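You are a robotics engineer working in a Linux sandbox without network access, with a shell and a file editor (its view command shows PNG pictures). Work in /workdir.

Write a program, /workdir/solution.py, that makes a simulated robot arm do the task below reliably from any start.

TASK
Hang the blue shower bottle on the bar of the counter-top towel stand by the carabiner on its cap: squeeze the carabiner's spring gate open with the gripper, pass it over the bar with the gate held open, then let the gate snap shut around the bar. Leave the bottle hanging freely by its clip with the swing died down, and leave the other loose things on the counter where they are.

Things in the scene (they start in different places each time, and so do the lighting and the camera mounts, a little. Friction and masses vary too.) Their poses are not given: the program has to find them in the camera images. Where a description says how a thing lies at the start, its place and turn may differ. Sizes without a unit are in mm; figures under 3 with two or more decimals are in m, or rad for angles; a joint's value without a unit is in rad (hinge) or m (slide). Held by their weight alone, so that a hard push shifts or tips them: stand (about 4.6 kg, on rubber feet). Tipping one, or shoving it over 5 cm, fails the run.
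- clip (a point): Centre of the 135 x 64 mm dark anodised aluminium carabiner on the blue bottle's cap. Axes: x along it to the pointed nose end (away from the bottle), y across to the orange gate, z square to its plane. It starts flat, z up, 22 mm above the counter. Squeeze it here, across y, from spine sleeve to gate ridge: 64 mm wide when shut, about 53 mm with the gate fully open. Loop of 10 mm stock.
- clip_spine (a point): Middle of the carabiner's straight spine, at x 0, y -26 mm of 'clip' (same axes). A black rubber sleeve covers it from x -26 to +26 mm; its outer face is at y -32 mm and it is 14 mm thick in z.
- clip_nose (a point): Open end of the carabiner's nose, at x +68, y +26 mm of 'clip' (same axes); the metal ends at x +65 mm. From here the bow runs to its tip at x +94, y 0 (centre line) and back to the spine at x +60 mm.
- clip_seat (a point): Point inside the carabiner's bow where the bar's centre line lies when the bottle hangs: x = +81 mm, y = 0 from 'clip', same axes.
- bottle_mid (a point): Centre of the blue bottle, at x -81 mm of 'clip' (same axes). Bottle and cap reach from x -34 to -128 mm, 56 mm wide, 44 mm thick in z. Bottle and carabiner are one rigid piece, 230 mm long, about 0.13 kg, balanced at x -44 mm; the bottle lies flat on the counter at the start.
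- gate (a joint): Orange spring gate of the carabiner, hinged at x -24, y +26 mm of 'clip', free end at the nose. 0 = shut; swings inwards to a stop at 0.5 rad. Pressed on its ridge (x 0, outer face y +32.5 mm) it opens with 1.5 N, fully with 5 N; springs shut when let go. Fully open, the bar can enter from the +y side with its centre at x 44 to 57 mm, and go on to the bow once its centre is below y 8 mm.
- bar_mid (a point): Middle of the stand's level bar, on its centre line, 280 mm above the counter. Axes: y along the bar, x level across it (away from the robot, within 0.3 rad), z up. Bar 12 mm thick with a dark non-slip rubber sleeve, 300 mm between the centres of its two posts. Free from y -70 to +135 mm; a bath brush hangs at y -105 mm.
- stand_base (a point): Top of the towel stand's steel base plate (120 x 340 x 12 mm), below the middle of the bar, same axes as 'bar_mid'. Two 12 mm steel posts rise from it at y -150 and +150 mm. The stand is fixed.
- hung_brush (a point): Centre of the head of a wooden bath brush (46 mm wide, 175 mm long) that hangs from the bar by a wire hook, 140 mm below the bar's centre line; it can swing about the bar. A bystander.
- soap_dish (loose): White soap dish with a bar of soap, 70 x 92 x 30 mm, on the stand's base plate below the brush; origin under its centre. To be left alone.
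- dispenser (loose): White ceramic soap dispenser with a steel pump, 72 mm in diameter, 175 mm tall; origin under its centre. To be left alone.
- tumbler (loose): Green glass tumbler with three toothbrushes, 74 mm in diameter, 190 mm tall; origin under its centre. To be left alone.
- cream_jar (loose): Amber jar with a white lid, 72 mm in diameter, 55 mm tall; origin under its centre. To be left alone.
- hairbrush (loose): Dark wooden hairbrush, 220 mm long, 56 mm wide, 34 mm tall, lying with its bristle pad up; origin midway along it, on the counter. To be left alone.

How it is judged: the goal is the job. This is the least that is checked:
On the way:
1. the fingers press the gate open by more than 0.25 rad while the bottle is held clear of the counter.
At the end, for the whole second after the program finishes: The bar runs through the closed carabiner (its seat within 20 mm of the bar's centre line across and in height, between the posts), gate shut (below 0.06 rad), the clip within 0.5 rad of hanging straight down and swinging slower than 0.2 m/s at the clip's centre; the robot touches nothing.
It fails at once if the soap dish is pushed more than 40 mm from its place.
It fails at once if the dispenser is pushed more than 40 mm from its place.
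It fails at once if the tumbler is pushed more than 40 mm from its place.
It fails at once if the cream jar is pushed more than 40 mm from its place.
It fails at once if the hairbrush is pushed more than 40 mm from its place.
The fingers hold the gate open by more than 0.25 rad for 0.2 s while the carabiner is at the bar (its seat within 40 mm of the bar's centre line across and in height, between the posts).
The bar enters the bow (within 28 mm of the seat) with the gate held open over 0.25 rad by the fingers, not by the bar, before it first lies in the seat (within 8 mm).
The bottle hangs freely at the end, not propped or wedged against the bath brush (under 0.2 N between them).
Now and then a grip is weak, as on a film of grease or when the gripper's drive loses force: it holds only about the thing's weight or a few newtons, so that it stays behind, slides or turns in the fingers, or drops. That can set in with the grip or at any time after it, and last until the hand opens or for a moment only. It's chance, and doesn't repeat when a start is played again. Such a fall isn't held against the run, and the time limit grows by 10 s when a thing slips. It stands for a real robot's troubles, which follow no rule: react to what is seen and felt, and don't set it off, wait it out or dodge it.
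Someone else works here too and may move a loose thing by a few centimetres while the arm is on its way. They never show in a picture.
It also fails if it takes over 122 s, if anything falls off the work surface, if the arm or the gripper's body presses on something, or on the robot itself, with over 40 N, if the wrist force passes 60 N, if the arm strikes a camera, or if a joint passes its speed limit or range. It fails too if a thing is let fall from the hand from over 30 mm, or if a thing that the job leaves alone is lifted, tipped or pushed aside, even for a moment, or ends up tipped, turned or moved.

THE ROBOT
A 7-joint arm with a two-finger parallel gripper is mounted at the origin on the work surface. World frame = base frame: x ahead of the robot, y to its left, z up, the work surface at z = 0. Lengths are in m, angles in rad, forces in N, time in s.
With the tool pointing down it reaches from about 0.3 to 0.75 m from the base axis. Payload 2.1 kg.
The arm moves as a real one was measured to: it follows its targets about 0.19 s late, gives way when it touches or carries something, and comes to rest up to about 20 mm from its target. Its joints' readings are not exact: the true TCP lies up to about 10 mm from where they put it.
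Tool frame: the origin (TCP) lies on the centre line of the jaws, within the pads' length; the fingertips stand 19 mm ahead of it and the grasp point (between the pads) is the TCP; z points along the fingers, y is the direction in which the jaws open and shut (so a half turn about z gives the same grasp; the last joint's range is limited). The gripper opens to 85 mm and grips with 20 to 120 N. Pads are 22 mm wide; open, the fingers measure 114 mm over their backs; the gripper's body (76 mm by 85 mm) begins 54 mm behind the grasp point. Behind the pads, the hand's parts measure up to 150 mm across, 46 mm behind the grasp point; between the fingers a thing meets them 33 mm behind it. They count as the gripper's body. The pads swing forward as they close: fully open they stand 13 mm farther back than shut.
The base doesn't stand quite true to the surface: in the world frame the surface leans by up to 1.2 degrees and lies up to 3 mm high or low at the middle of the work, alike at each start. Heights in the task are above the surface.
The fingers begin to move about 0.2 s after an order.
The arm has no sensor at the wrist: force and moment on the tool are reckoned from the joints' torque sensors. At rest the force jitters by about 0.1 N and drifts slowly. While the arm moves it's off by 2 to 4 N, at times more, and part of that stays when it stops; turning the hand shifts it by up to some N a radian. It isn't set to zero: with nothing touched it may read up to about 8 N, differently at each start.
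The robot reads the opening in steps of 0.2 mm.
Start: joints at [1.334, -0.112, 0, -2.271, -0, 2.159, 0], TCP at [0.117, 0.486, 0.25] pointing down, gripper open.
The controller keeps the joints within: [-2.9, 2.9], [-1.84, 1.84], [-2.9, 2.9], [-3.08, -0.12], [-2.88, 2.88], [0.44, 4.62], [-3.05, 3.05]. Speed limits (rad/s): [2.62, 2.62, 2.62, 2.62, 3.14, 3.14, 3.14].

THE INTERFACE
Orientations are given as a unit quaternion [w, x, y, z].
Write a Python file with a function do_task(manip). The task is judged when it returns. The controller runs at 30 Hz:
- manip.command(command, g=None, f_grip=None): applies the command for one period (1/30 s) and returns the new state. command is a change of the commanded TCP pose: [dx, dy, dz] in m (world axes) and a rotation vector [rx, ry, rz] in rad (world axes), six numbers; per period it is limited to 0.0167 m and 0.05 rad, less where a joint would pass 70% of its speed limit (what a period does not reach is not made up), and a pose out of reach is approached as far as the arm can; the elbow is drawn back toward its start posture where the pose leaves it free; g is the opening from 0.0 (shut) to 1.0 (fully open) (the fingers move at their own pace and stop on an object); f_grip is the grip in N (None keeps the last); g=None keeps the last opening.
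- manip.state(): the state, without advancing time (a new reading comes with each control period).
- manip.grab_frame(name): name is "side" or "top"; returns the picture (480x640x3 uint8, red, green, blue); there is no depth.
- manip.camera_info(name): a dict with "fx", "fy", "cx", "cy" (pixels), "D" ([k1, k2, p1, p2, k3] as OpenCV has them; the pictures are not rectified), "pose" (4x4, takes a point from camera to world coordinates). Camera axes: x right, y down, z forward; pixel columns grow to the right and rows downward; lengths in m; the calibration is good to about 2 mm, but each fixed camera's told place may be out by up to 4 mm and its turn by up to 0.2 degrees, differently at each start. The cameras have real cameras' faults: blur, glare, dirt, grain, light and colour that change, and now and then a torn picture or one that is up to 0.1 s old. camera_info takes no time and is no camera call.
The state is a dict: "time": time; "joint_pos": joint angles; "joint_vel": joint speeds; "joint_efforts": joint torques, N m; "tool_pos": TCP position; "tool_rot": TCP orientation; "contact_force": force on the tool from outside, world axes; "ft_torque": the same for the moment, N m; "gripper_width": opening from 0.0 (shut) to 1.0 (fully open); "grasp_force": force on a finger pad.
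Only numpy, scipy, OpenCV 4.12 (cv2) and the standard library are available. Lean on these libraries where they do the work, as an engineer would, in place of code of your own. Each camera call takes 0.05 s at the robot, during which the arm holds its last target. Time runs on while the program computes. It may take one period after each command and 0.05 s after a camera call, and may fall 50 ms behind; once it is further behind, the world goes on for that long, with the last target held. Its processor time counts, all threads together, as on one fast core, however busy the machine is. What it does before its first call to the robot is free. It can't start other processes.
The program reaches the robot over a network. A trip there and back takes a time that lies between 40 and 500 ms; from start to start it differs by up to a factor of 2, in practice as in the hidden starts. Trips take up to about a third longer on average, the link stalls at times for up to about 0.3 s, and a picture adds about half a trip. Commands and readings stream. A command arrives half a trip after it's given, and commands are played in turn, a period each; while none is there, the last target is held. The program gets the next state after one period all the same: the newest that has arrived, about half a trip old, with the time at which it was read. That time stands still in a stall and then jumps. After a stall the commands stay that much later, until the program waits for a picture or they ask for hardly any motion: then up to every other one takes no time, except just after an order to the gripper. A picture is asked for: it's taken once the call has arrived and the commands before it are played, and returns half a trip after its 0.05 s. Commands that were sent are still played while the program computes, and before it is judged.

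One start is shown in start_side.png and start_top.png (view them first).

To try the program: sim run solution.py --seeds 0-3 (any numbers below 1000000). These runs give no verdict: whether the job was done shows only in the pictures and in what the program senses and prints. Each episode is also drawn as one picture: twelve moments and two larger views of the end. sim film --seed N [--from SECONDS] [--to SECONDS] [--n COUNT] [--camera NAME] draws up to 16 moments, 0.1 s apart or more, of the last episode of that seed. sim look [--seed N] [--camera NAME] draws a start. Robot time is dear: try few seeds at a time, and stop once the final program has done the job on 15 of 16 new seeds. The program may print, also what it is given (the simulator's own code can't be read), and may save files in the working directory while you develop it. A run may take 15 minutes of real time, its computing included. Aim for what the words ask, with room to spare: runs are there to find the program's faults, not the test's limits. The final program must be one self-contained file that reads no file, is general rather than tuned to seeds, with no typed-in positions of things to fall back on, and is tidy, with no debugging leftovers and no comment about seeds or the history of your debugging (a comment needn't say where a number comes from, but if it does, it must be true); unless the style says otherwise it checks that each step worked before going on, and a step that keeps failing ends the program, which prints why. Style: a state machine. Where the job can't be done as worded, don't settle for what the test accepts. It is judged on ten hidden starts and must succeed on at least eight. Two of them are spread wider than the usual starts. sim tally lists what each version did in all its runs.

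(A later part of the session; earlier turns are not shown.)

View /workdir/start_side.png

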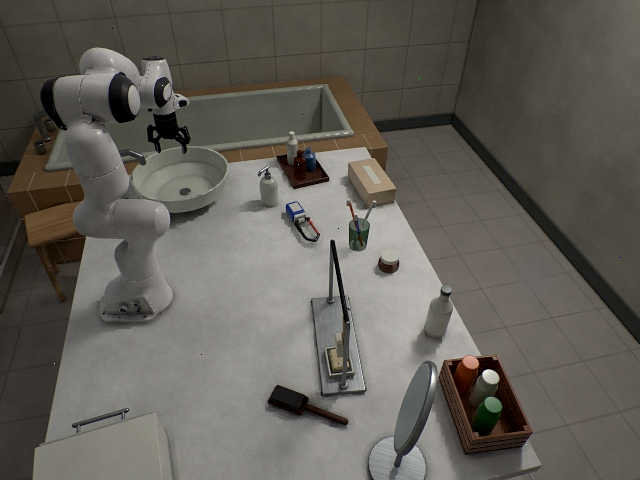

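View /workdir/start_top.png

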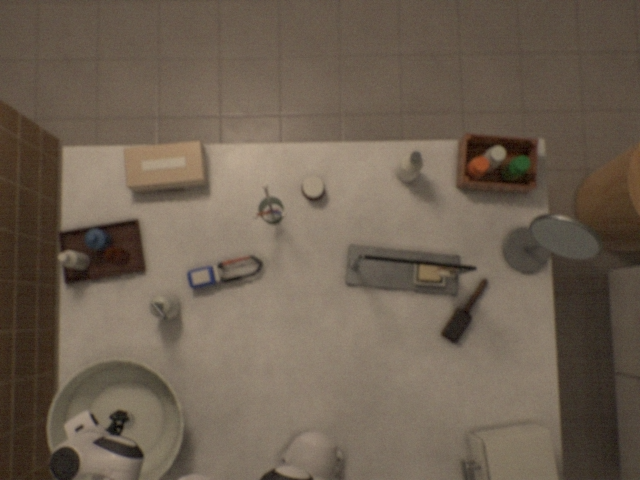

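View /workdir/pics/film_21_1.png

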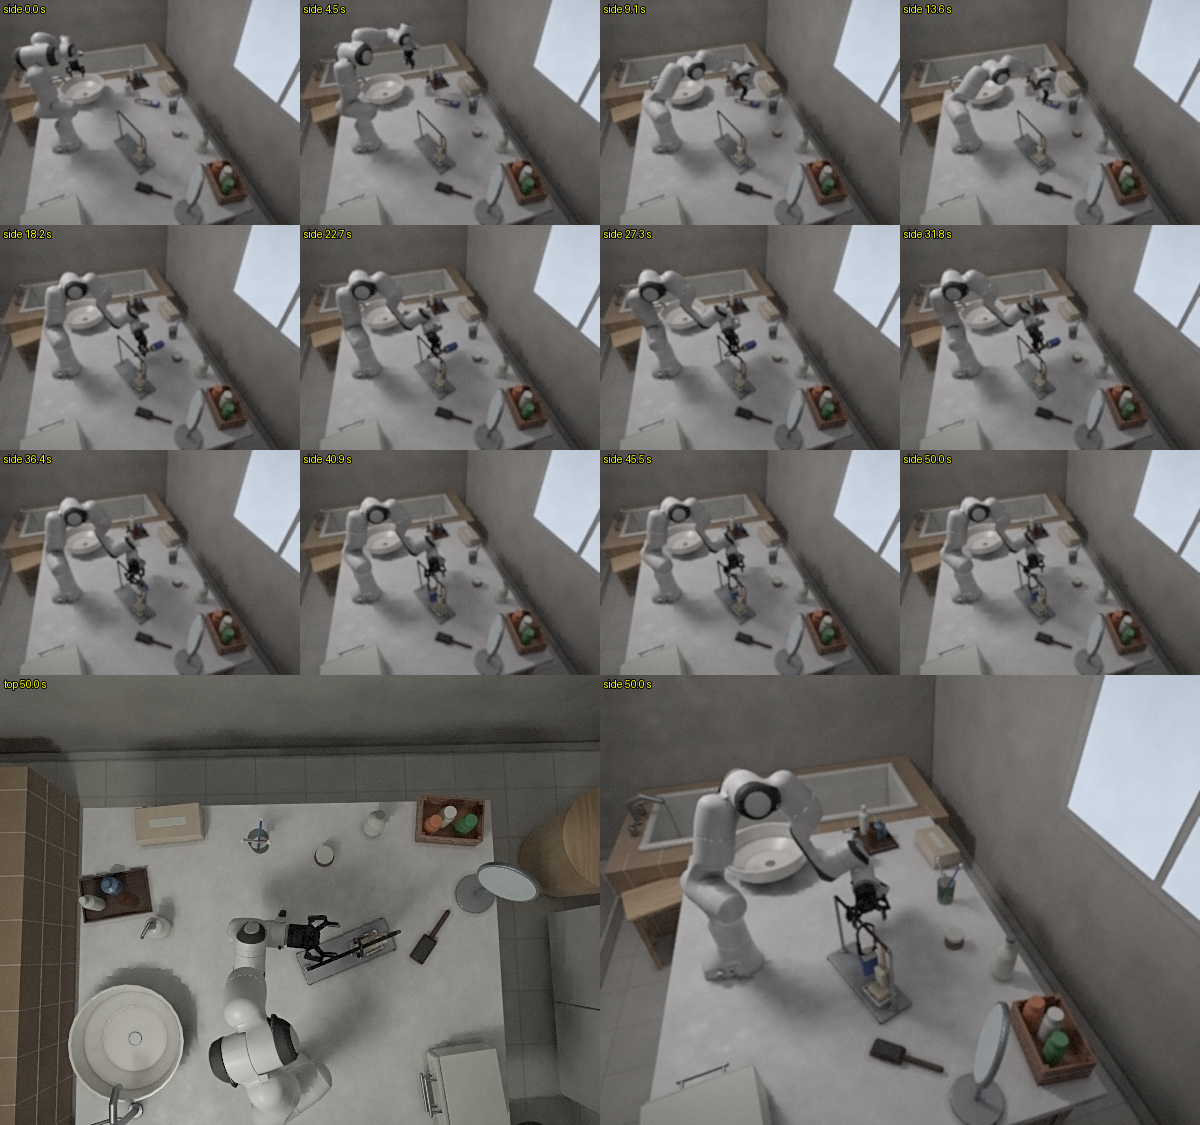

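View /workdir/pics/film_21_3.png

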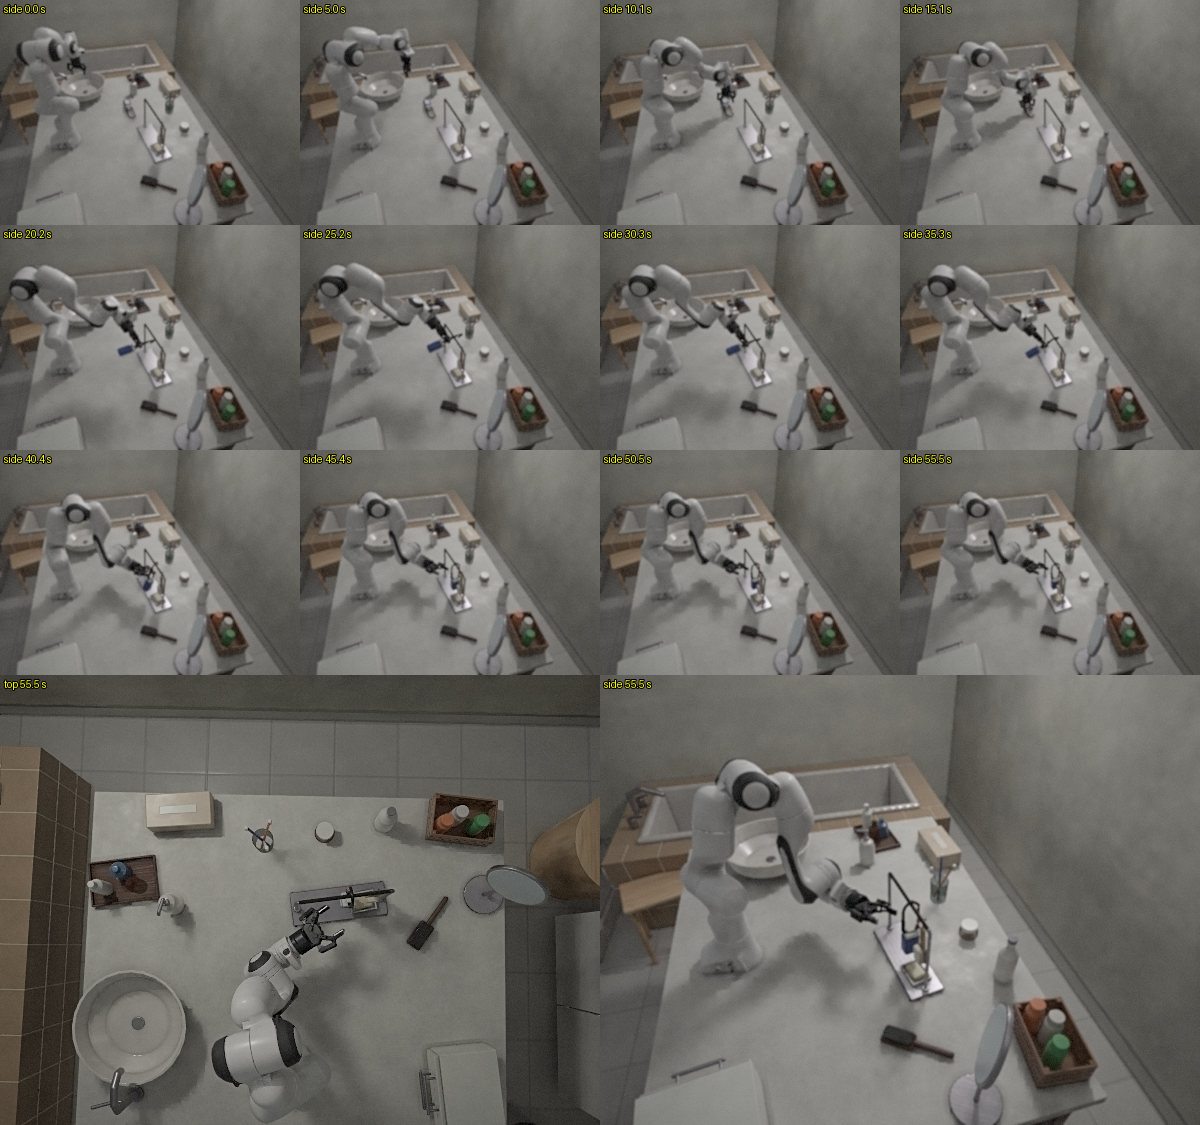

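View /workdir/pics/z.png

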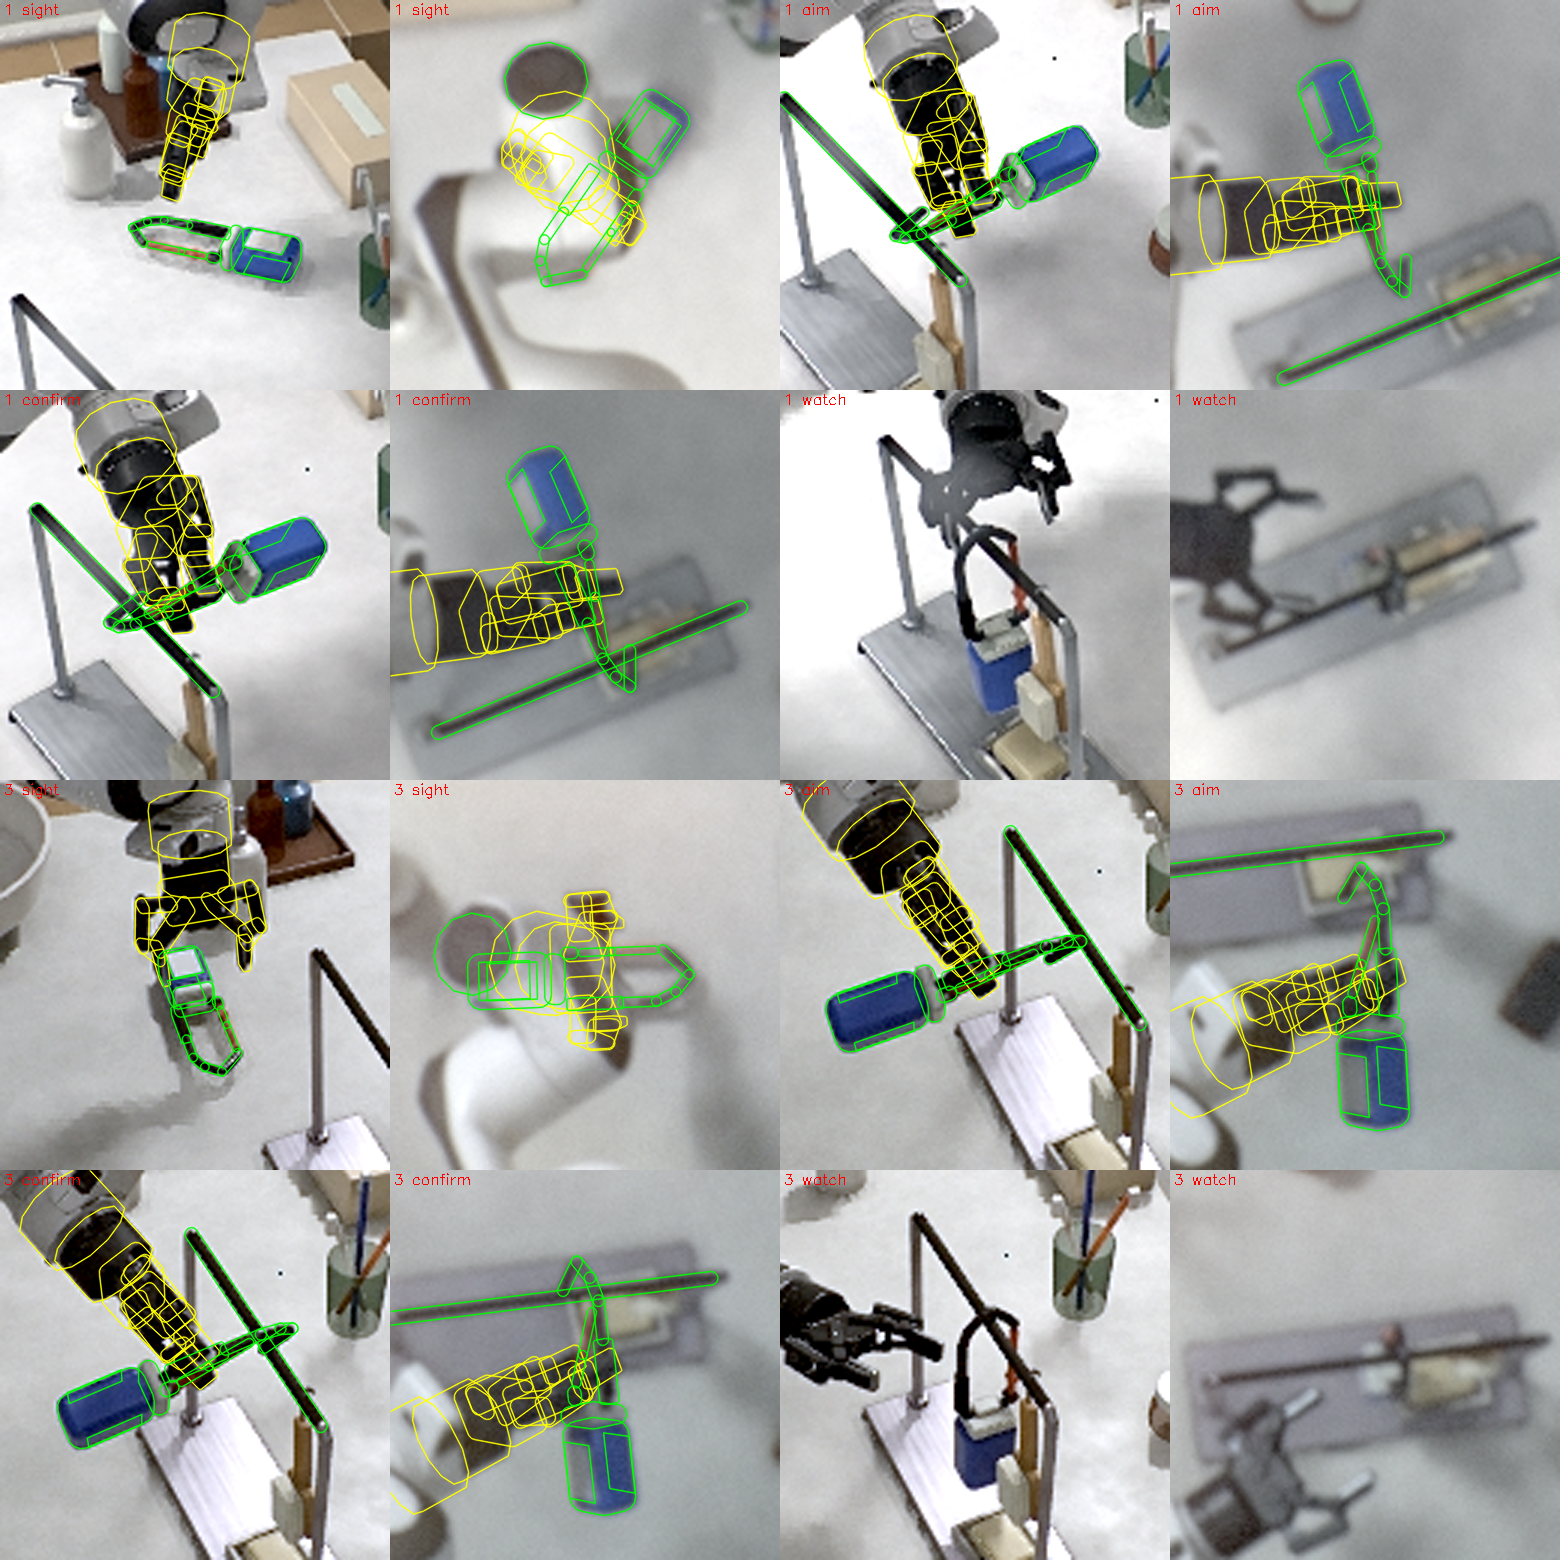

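```bash
cd /workdir; export OMP_NUM_THREADS=1 OPENBLAS_NUM_THREADS=1; cat > a3.py <<'E'
from show import *
for seed in ("1","3"):
    L=load(seed); N={n[0]:n for n in L["notes"]}; cams=[Camera(c,L["info"][c]) for c in("side","top")]
    s=N["sight"][5]
    for c,P in zip(cams,s["cams"]): c.pose=P
    V0=[View(c,L["frames"][i][1]) for i,c in enumerate(cams)]
    for view in V0: view.camera.backdrop = np.where(view.camera.mask(placed(N["survey"][5]["clip"],bottle_parts()), grow=4)[..., None],cv2.blur(view.image, (61, 61)), view.image)
    f0=N["sight"][3]; V=[View(c,L["frames"][f0+i][1]) for i,c in enumerate(cams)]; T=[tp(L["frames"][f0+i][2]) for i in(0,1)]
    print("moved between",pose_error(T[1],T[0])*1e3)
    hid=placed(s["stand"],STAND[2:]+BRUSH)+placed(s["clip"],bottle_parts())
    mod=[cams[0].depth_sorted(placed(T[0],hand_parts(.085))),placed(T[1],WRIST_CAP)]
    for y0 in (0,.01,.02):
        sh=pose(pos=(-.005,y0,0))
        m=Match(V[0],placed(sh,mod[0]),hid,(0,0,8),True); p=fit(lambda p:m.residual(placed(pose(pos=(p[0],p[1],0))@sh,mod[0])),[.02,.02],20); print("side z=0",(p+sh[:2,3])*1e3,m.explained)
    m=Match(V[1],mod[1][1:],gains=(0,0,8)); p=fit(lambda p:m.residual(placed(pose(pos=(p[0],p[1],0)),mod[1])),[.02,.02],20); print("top z=0",p*1e3,m.explained)
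    print("clip survey->sight",pose_error(s["clip"],N["survey"][5]["clip"])*1e3)
L=load(sys.argv[1]); G=L["notes"][-1][1]
t=np.array([s["time"] for c,g,s in L["log"]]); M=np.array([pose(pos=g[2])@tp(s) for (c,_,s),g in zip(L["log"],G)]); D=np.array([g[0] for g in G])
e=[]
for k in range(len(t)):
    E=pose_error(D[max(0,k-30):k+1],M[k]); e.append(E[norm(E*[1,1,1,.1,.1,.1],axis=1).argmin()])
e=np.array(e)
plot([("err",t,e[:,:3].clip(-.015,.015)),("rot",t,e[:,3:].clip(-.05,.05)),("bias",t,[g[1][:3] for g in G]),("F",t,[s["contact_force"] for c,g,s in L["log"]]),("pos",t,M[:,:3,3]),("q",t,[s["joint_pos"] for c,g,s in L["log"]])],"pics/z.png",H=200)
E
python3 a3.py 3; cp pics/z.png pics/z2.png; python3 a3.py 1 >/dev/null
```

View /workdir/pics/z.png

View /workdir/pics/z2.png

```text
moved between [-0.057  0.289 -0.104  0.885  0.196  0.125]
side z=0 [-6.272 20.533] 0.3140721931641868
side z=0 [-6.25  20.687] 0.2945521217474216
side z=0 [-6.484 20.389] 0.2720413382846387
top z=0 [-6.201  4.726] 0.8619627366917937
clip survey->sight [  1.827   2.861   0.085   0.322   0.288 -10.974]
moved between [-0.022  0.041 -0.     0.036  0.028  0.068]
side z=0 [-5.074 -5.868] 0.43736258063671507
side z=0 [-5.01 -5.56] 0.4029907690094223
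side z=0 [-5.015 -5.588] 0.3974347542178729
top z=0 [ 1.515 -7.607] 0.6189338771775513
clip survey->sight [-12.373  22.751   0.153   0.375  -0.172  -0.413]
```

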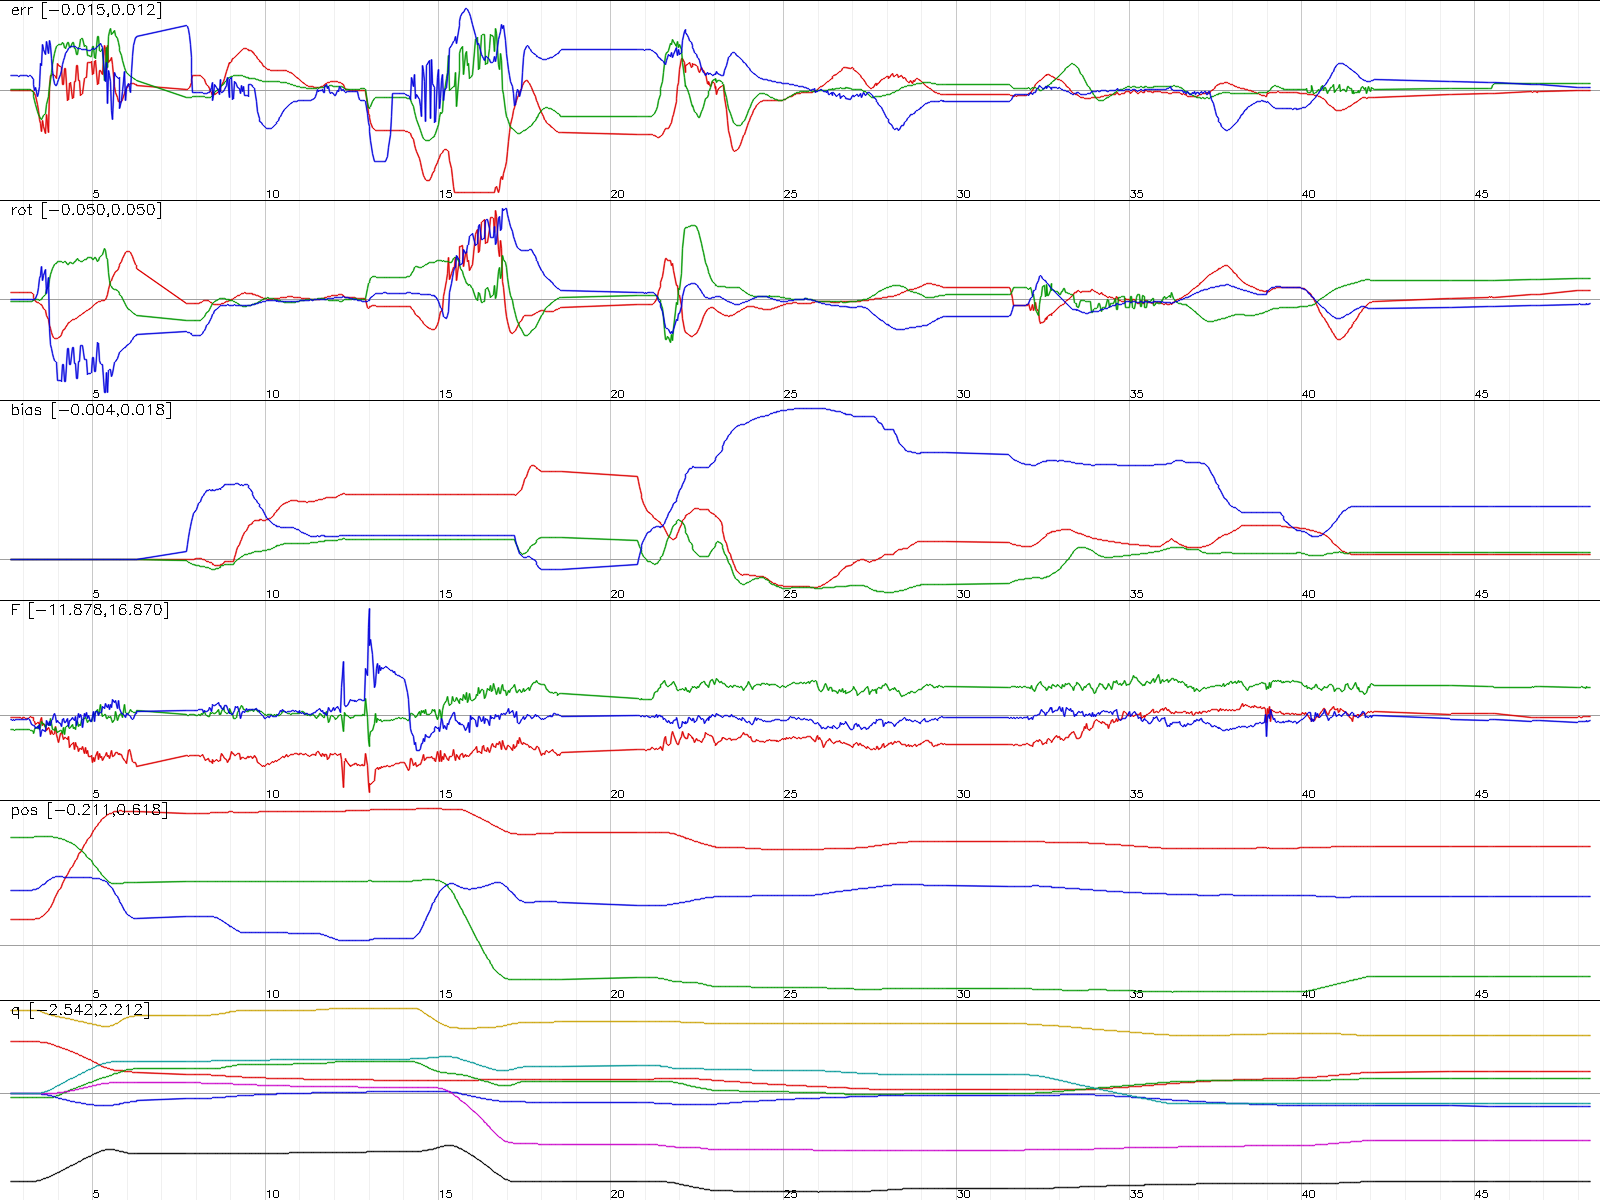

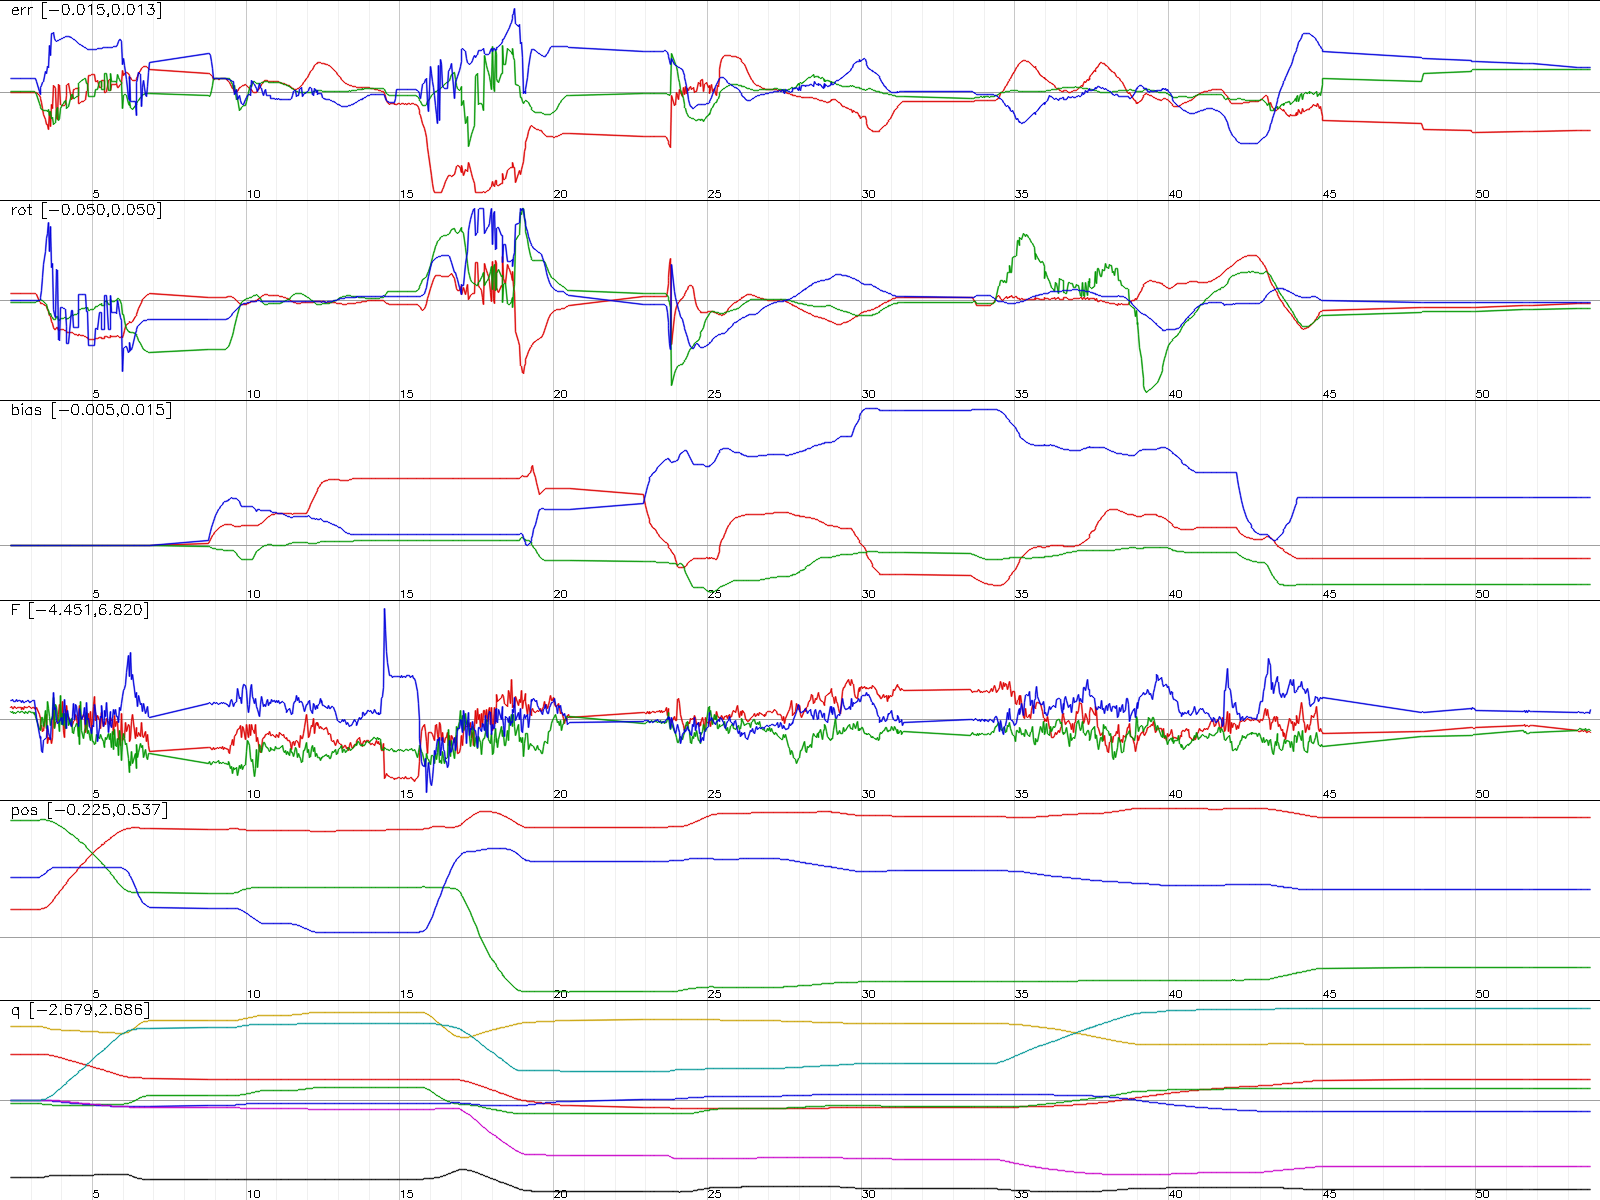

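```bash
cd /workdir; export OMP_NUM_THREADS=1 OPENBLAS_NUM_THREADS=1; cat > a4.py <<'E'
from show import *
L=load("1"); N={n[0]:n for n in L["notes"]}; cams=[Camera(c,L["info"][c]) for c in("side","top")]; raw=[c.pose.copy() for c in cams]
out=[]
for f0,name in ((0,"survey"),(N["sight"][3],"sight"),(N["aim"][3],"aim")):
  for i,c in enumerate(cams):
    st=L["frames"][f0+i][2]; T=tp(st)
    c.pose=raw[i]
    out.append(overlay(c,L["frames"][f0+i][1],placed(T,hand_parts(st["gripper_width"]*.085)+WRIST_CAP),4,160,apply(T,[[0,0,-.17]])[0]))
sheet(out[0::2]+out[1::2],3)
E
python3 a4.py
```

View /workdir/pics/z.png

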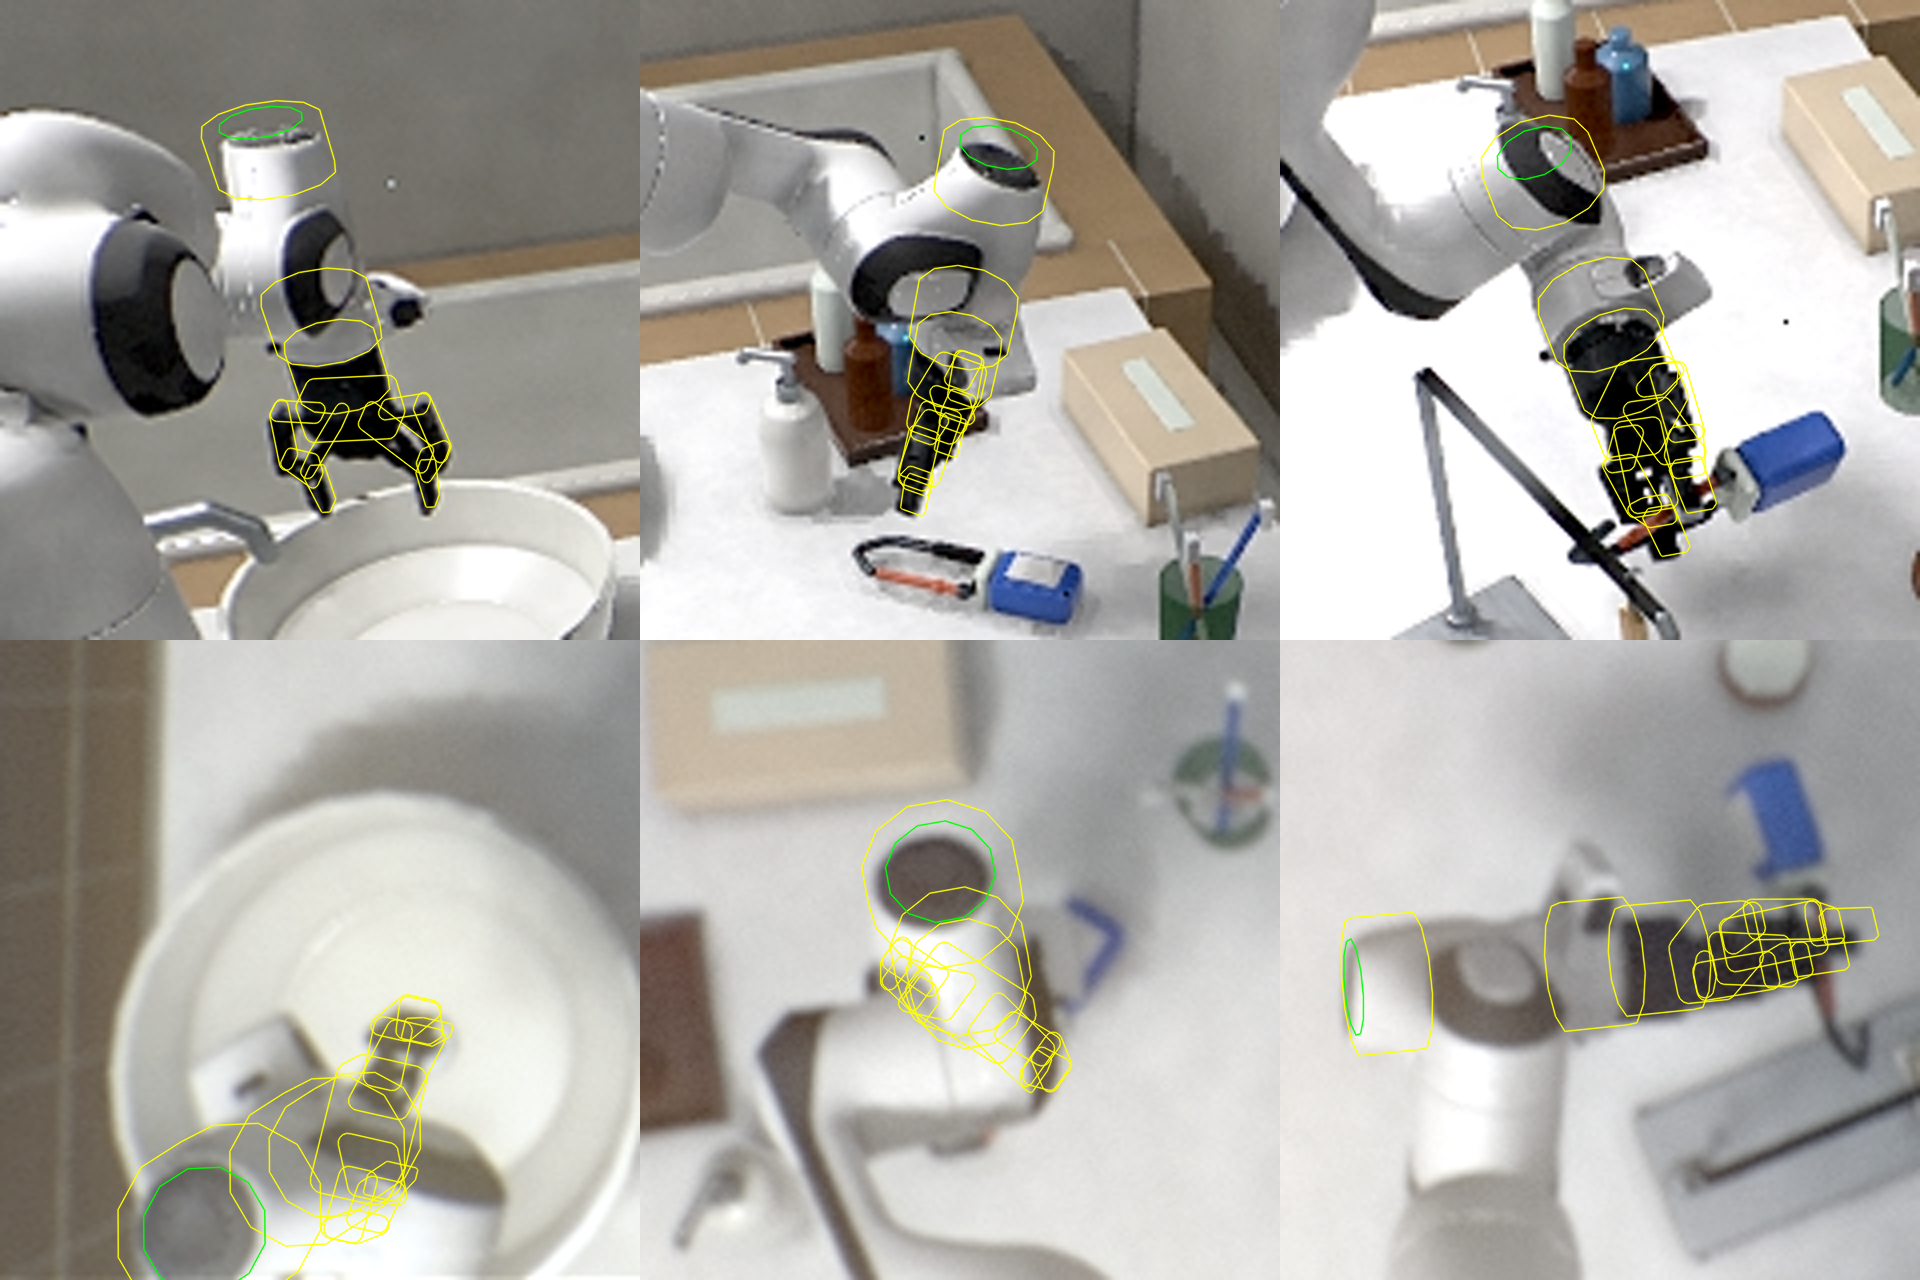

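```bash
cd /workdir; export OMP_NUM_THREADS=1 OPENBLAS_NUM_THREADS=1; cat > a5.py <<'E'
from show import *
P=dict(top=-156,r=38,low=-108,bx=24,by=40,bz=-70,ib=19,ir=6,db=12,dr=6,cb=14,cr=6,fb=13,fr=5,wr=44,co=25.5,pb=12)
def hp(width,P):
    half = width * 500
    lean = np.arcsin((half - 5.7) / 57.5); knuckle = -82.7 + 57.5 * np.cos(lean); crank = .58 - lean
    elbow = (30.6 + 31.7 * np.cos(crank), -88.7 + 31.7 * np.sin(crank))
    def link(corners, side, breadth, radius):
        points = [(x, side * y, z) for y, z in corners for x in (radius - breadth, breadth - radius)]
        return "hand", np.array(points) / 1000, radius / 1000
    parts = [("wrist", *drum(P["wr"], -185, P["top"])), ("hand", *drum(P["r"], P["top"], P["low"])),
             ("hand", *box((-P["bx"], P["bx"]), (-P["by"], P["by"]), (-112, P["bz"]), 8))]
    for side in (-1, 1):
        parts += [link([(13, -83), (half + 7.5, knuckle)], side, P["ib"], P["ir"]),
                  link([(30.6, -88.7), elbow], side, P["db"], P["dr"]),
                  link([elbow, (half + P["co"], knuckle - 6.5)], side, P["cb"], P["cr"]),
                  link([(half + P["co"], knuckle - 6.5), (half + 7.5, knuckle), (half + 8, knuckle + 14)], side, P["fb"], P["fr"]),
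                  link([(half + 2, knuckle + 9), (half + 2, knuckle + 42.5), (half + 7, knuckle + 42.5), (half + P["pb"], knuckle + 9)], side, 11, 2)]
    return parts
items=[]
for seed in ("1","3"):
    L=load(seed); N={n[0]:n for n in L["notes"]}; cams=[Camera(c,L["info"][c]) for c in("side","top")]
    for c,Q in zip(cams,N["sight"][5]["cams"]): c.pose=Q
    for i,c in enumerate(cams):
        view=View(c,L["frames"][i][1]); c.backdrop = np.where(c.mask(placed(N["survey"][5]["clip"],bottle_parts()), grow=4)[..., None],cv2.blur(view.image, (61, 61)), view.image)
    for name in ("sight","aim","confirm","watch"):
        s=N[name][5]
        for i,c in enumerate(cams):
            if name=="sight" and i: continue
            fr=L["frames"][N[name][3]+i]; T=pose(pos=s["shift"])@tp(fr[2]); w=fr[2]["gripper_width"]*.085
            hid=placed(s["stand"],STAND[2:]+BRUSH)+(placed(T@s["grip"],bottle_parts(.5)) if name in("aim","confirm") else placed(s["clip"],bottle_parts()))+placed(T,[("x",*drum(60,-300,-185))])*(name=="sight")*0
            items.append([Match(View(c,fr[1]),placed(T,hp(w,P)[1:]),hid,(0,0,8),True),T,w,fr[1]])
def rs(it,P,T=None): return it[0].residual(it[0].camera.depth_sorted(placed(it[1] if T is None else T,hp(it[2],P))))
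for rnd in range(3):
    for it in items:
        p=fit(lambda p:rs(it,P,nudged(it[1],p)),[.01]*3+[.01]*3); it[1]=nudged(it[1],p)
    print(np.round([it[0].explained for it in items],2))
    keys=list(P); p=fit(lambda p:np.concatenate([rs(it,{k:P[k]+x for k,x in zip(keys,p)}) for it in items]),[10]*len(keys),5)
    P={k:P[k]+x for k,x in zip(keys,p)}; print({k:round(v,1) for k,v in P.items()})
sheet([overlay(it[0].camera,it[3],placed(it[1],hp(it[2],P)),4,90,apply(it[1],[[0,0,-.08]])[0]) for it in items],5)
E
python3 a5.py
```

View /workdir/pics/z.png

```text
[0.41 0.4  0.52 0.37 0.36 0.49 0.59 0.54 0.46 0.28 0.43 0.21 0.39 0.38]
{'top': -156.0, 'r': 37.2, 'low': -108.2, 'bx': 15.4, 'by': 35.6, 'bz': -56.9, 'ib': 15.8, 'ir': 6.6, 'db': 8.0, 'dr': 4.7, 'cb': 14.2, 'cr': 5.8, 'fb': 7.2, 'fr': 0.0, 'wr': 44.1, 'co': 25.8, 'pb': 10.1}
[0.46 0.59 0.69 0.51 0.56 0.56 0.79 0.66 0.67 0.46 0.61 0.42 0.52 0.49]
{'top': -156.2, 'r': 37.0, 'low': -108.7, 'bx': 14.1, 'by': 36.2, 'bz': -55.4, 'ib': 15.4, 'ir': 6.5, 'db': 6.9, 'dr': 4.5, 'cb': 14.3, 'cr': 5.8, 'fb': 6.9, 'fr': 0.3, 'wr': 44.1, 'co': 25.6, 'pb': 10.0}
[0.47 0.6  0.71 0.51 0.58 0.56 0.79 0.66 0.67 0.47 0.61 0.43 0.53 0.51]
{'top': -156.2, 'r': 36.9, 'low': -108.9, 'bx': 13.8, 'by': 36.3, 'bz': -55.1, 'ib': 15.2, 'ir': 6.2, 'db': 7.0, 'dr': 4.4, 'cb': 14.3, 'cr': 5.7, 'fb': 8.4, 'fr': -0.3, 'wr': 44.1, 'co': 25.4, 'pb': 9.8}
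```

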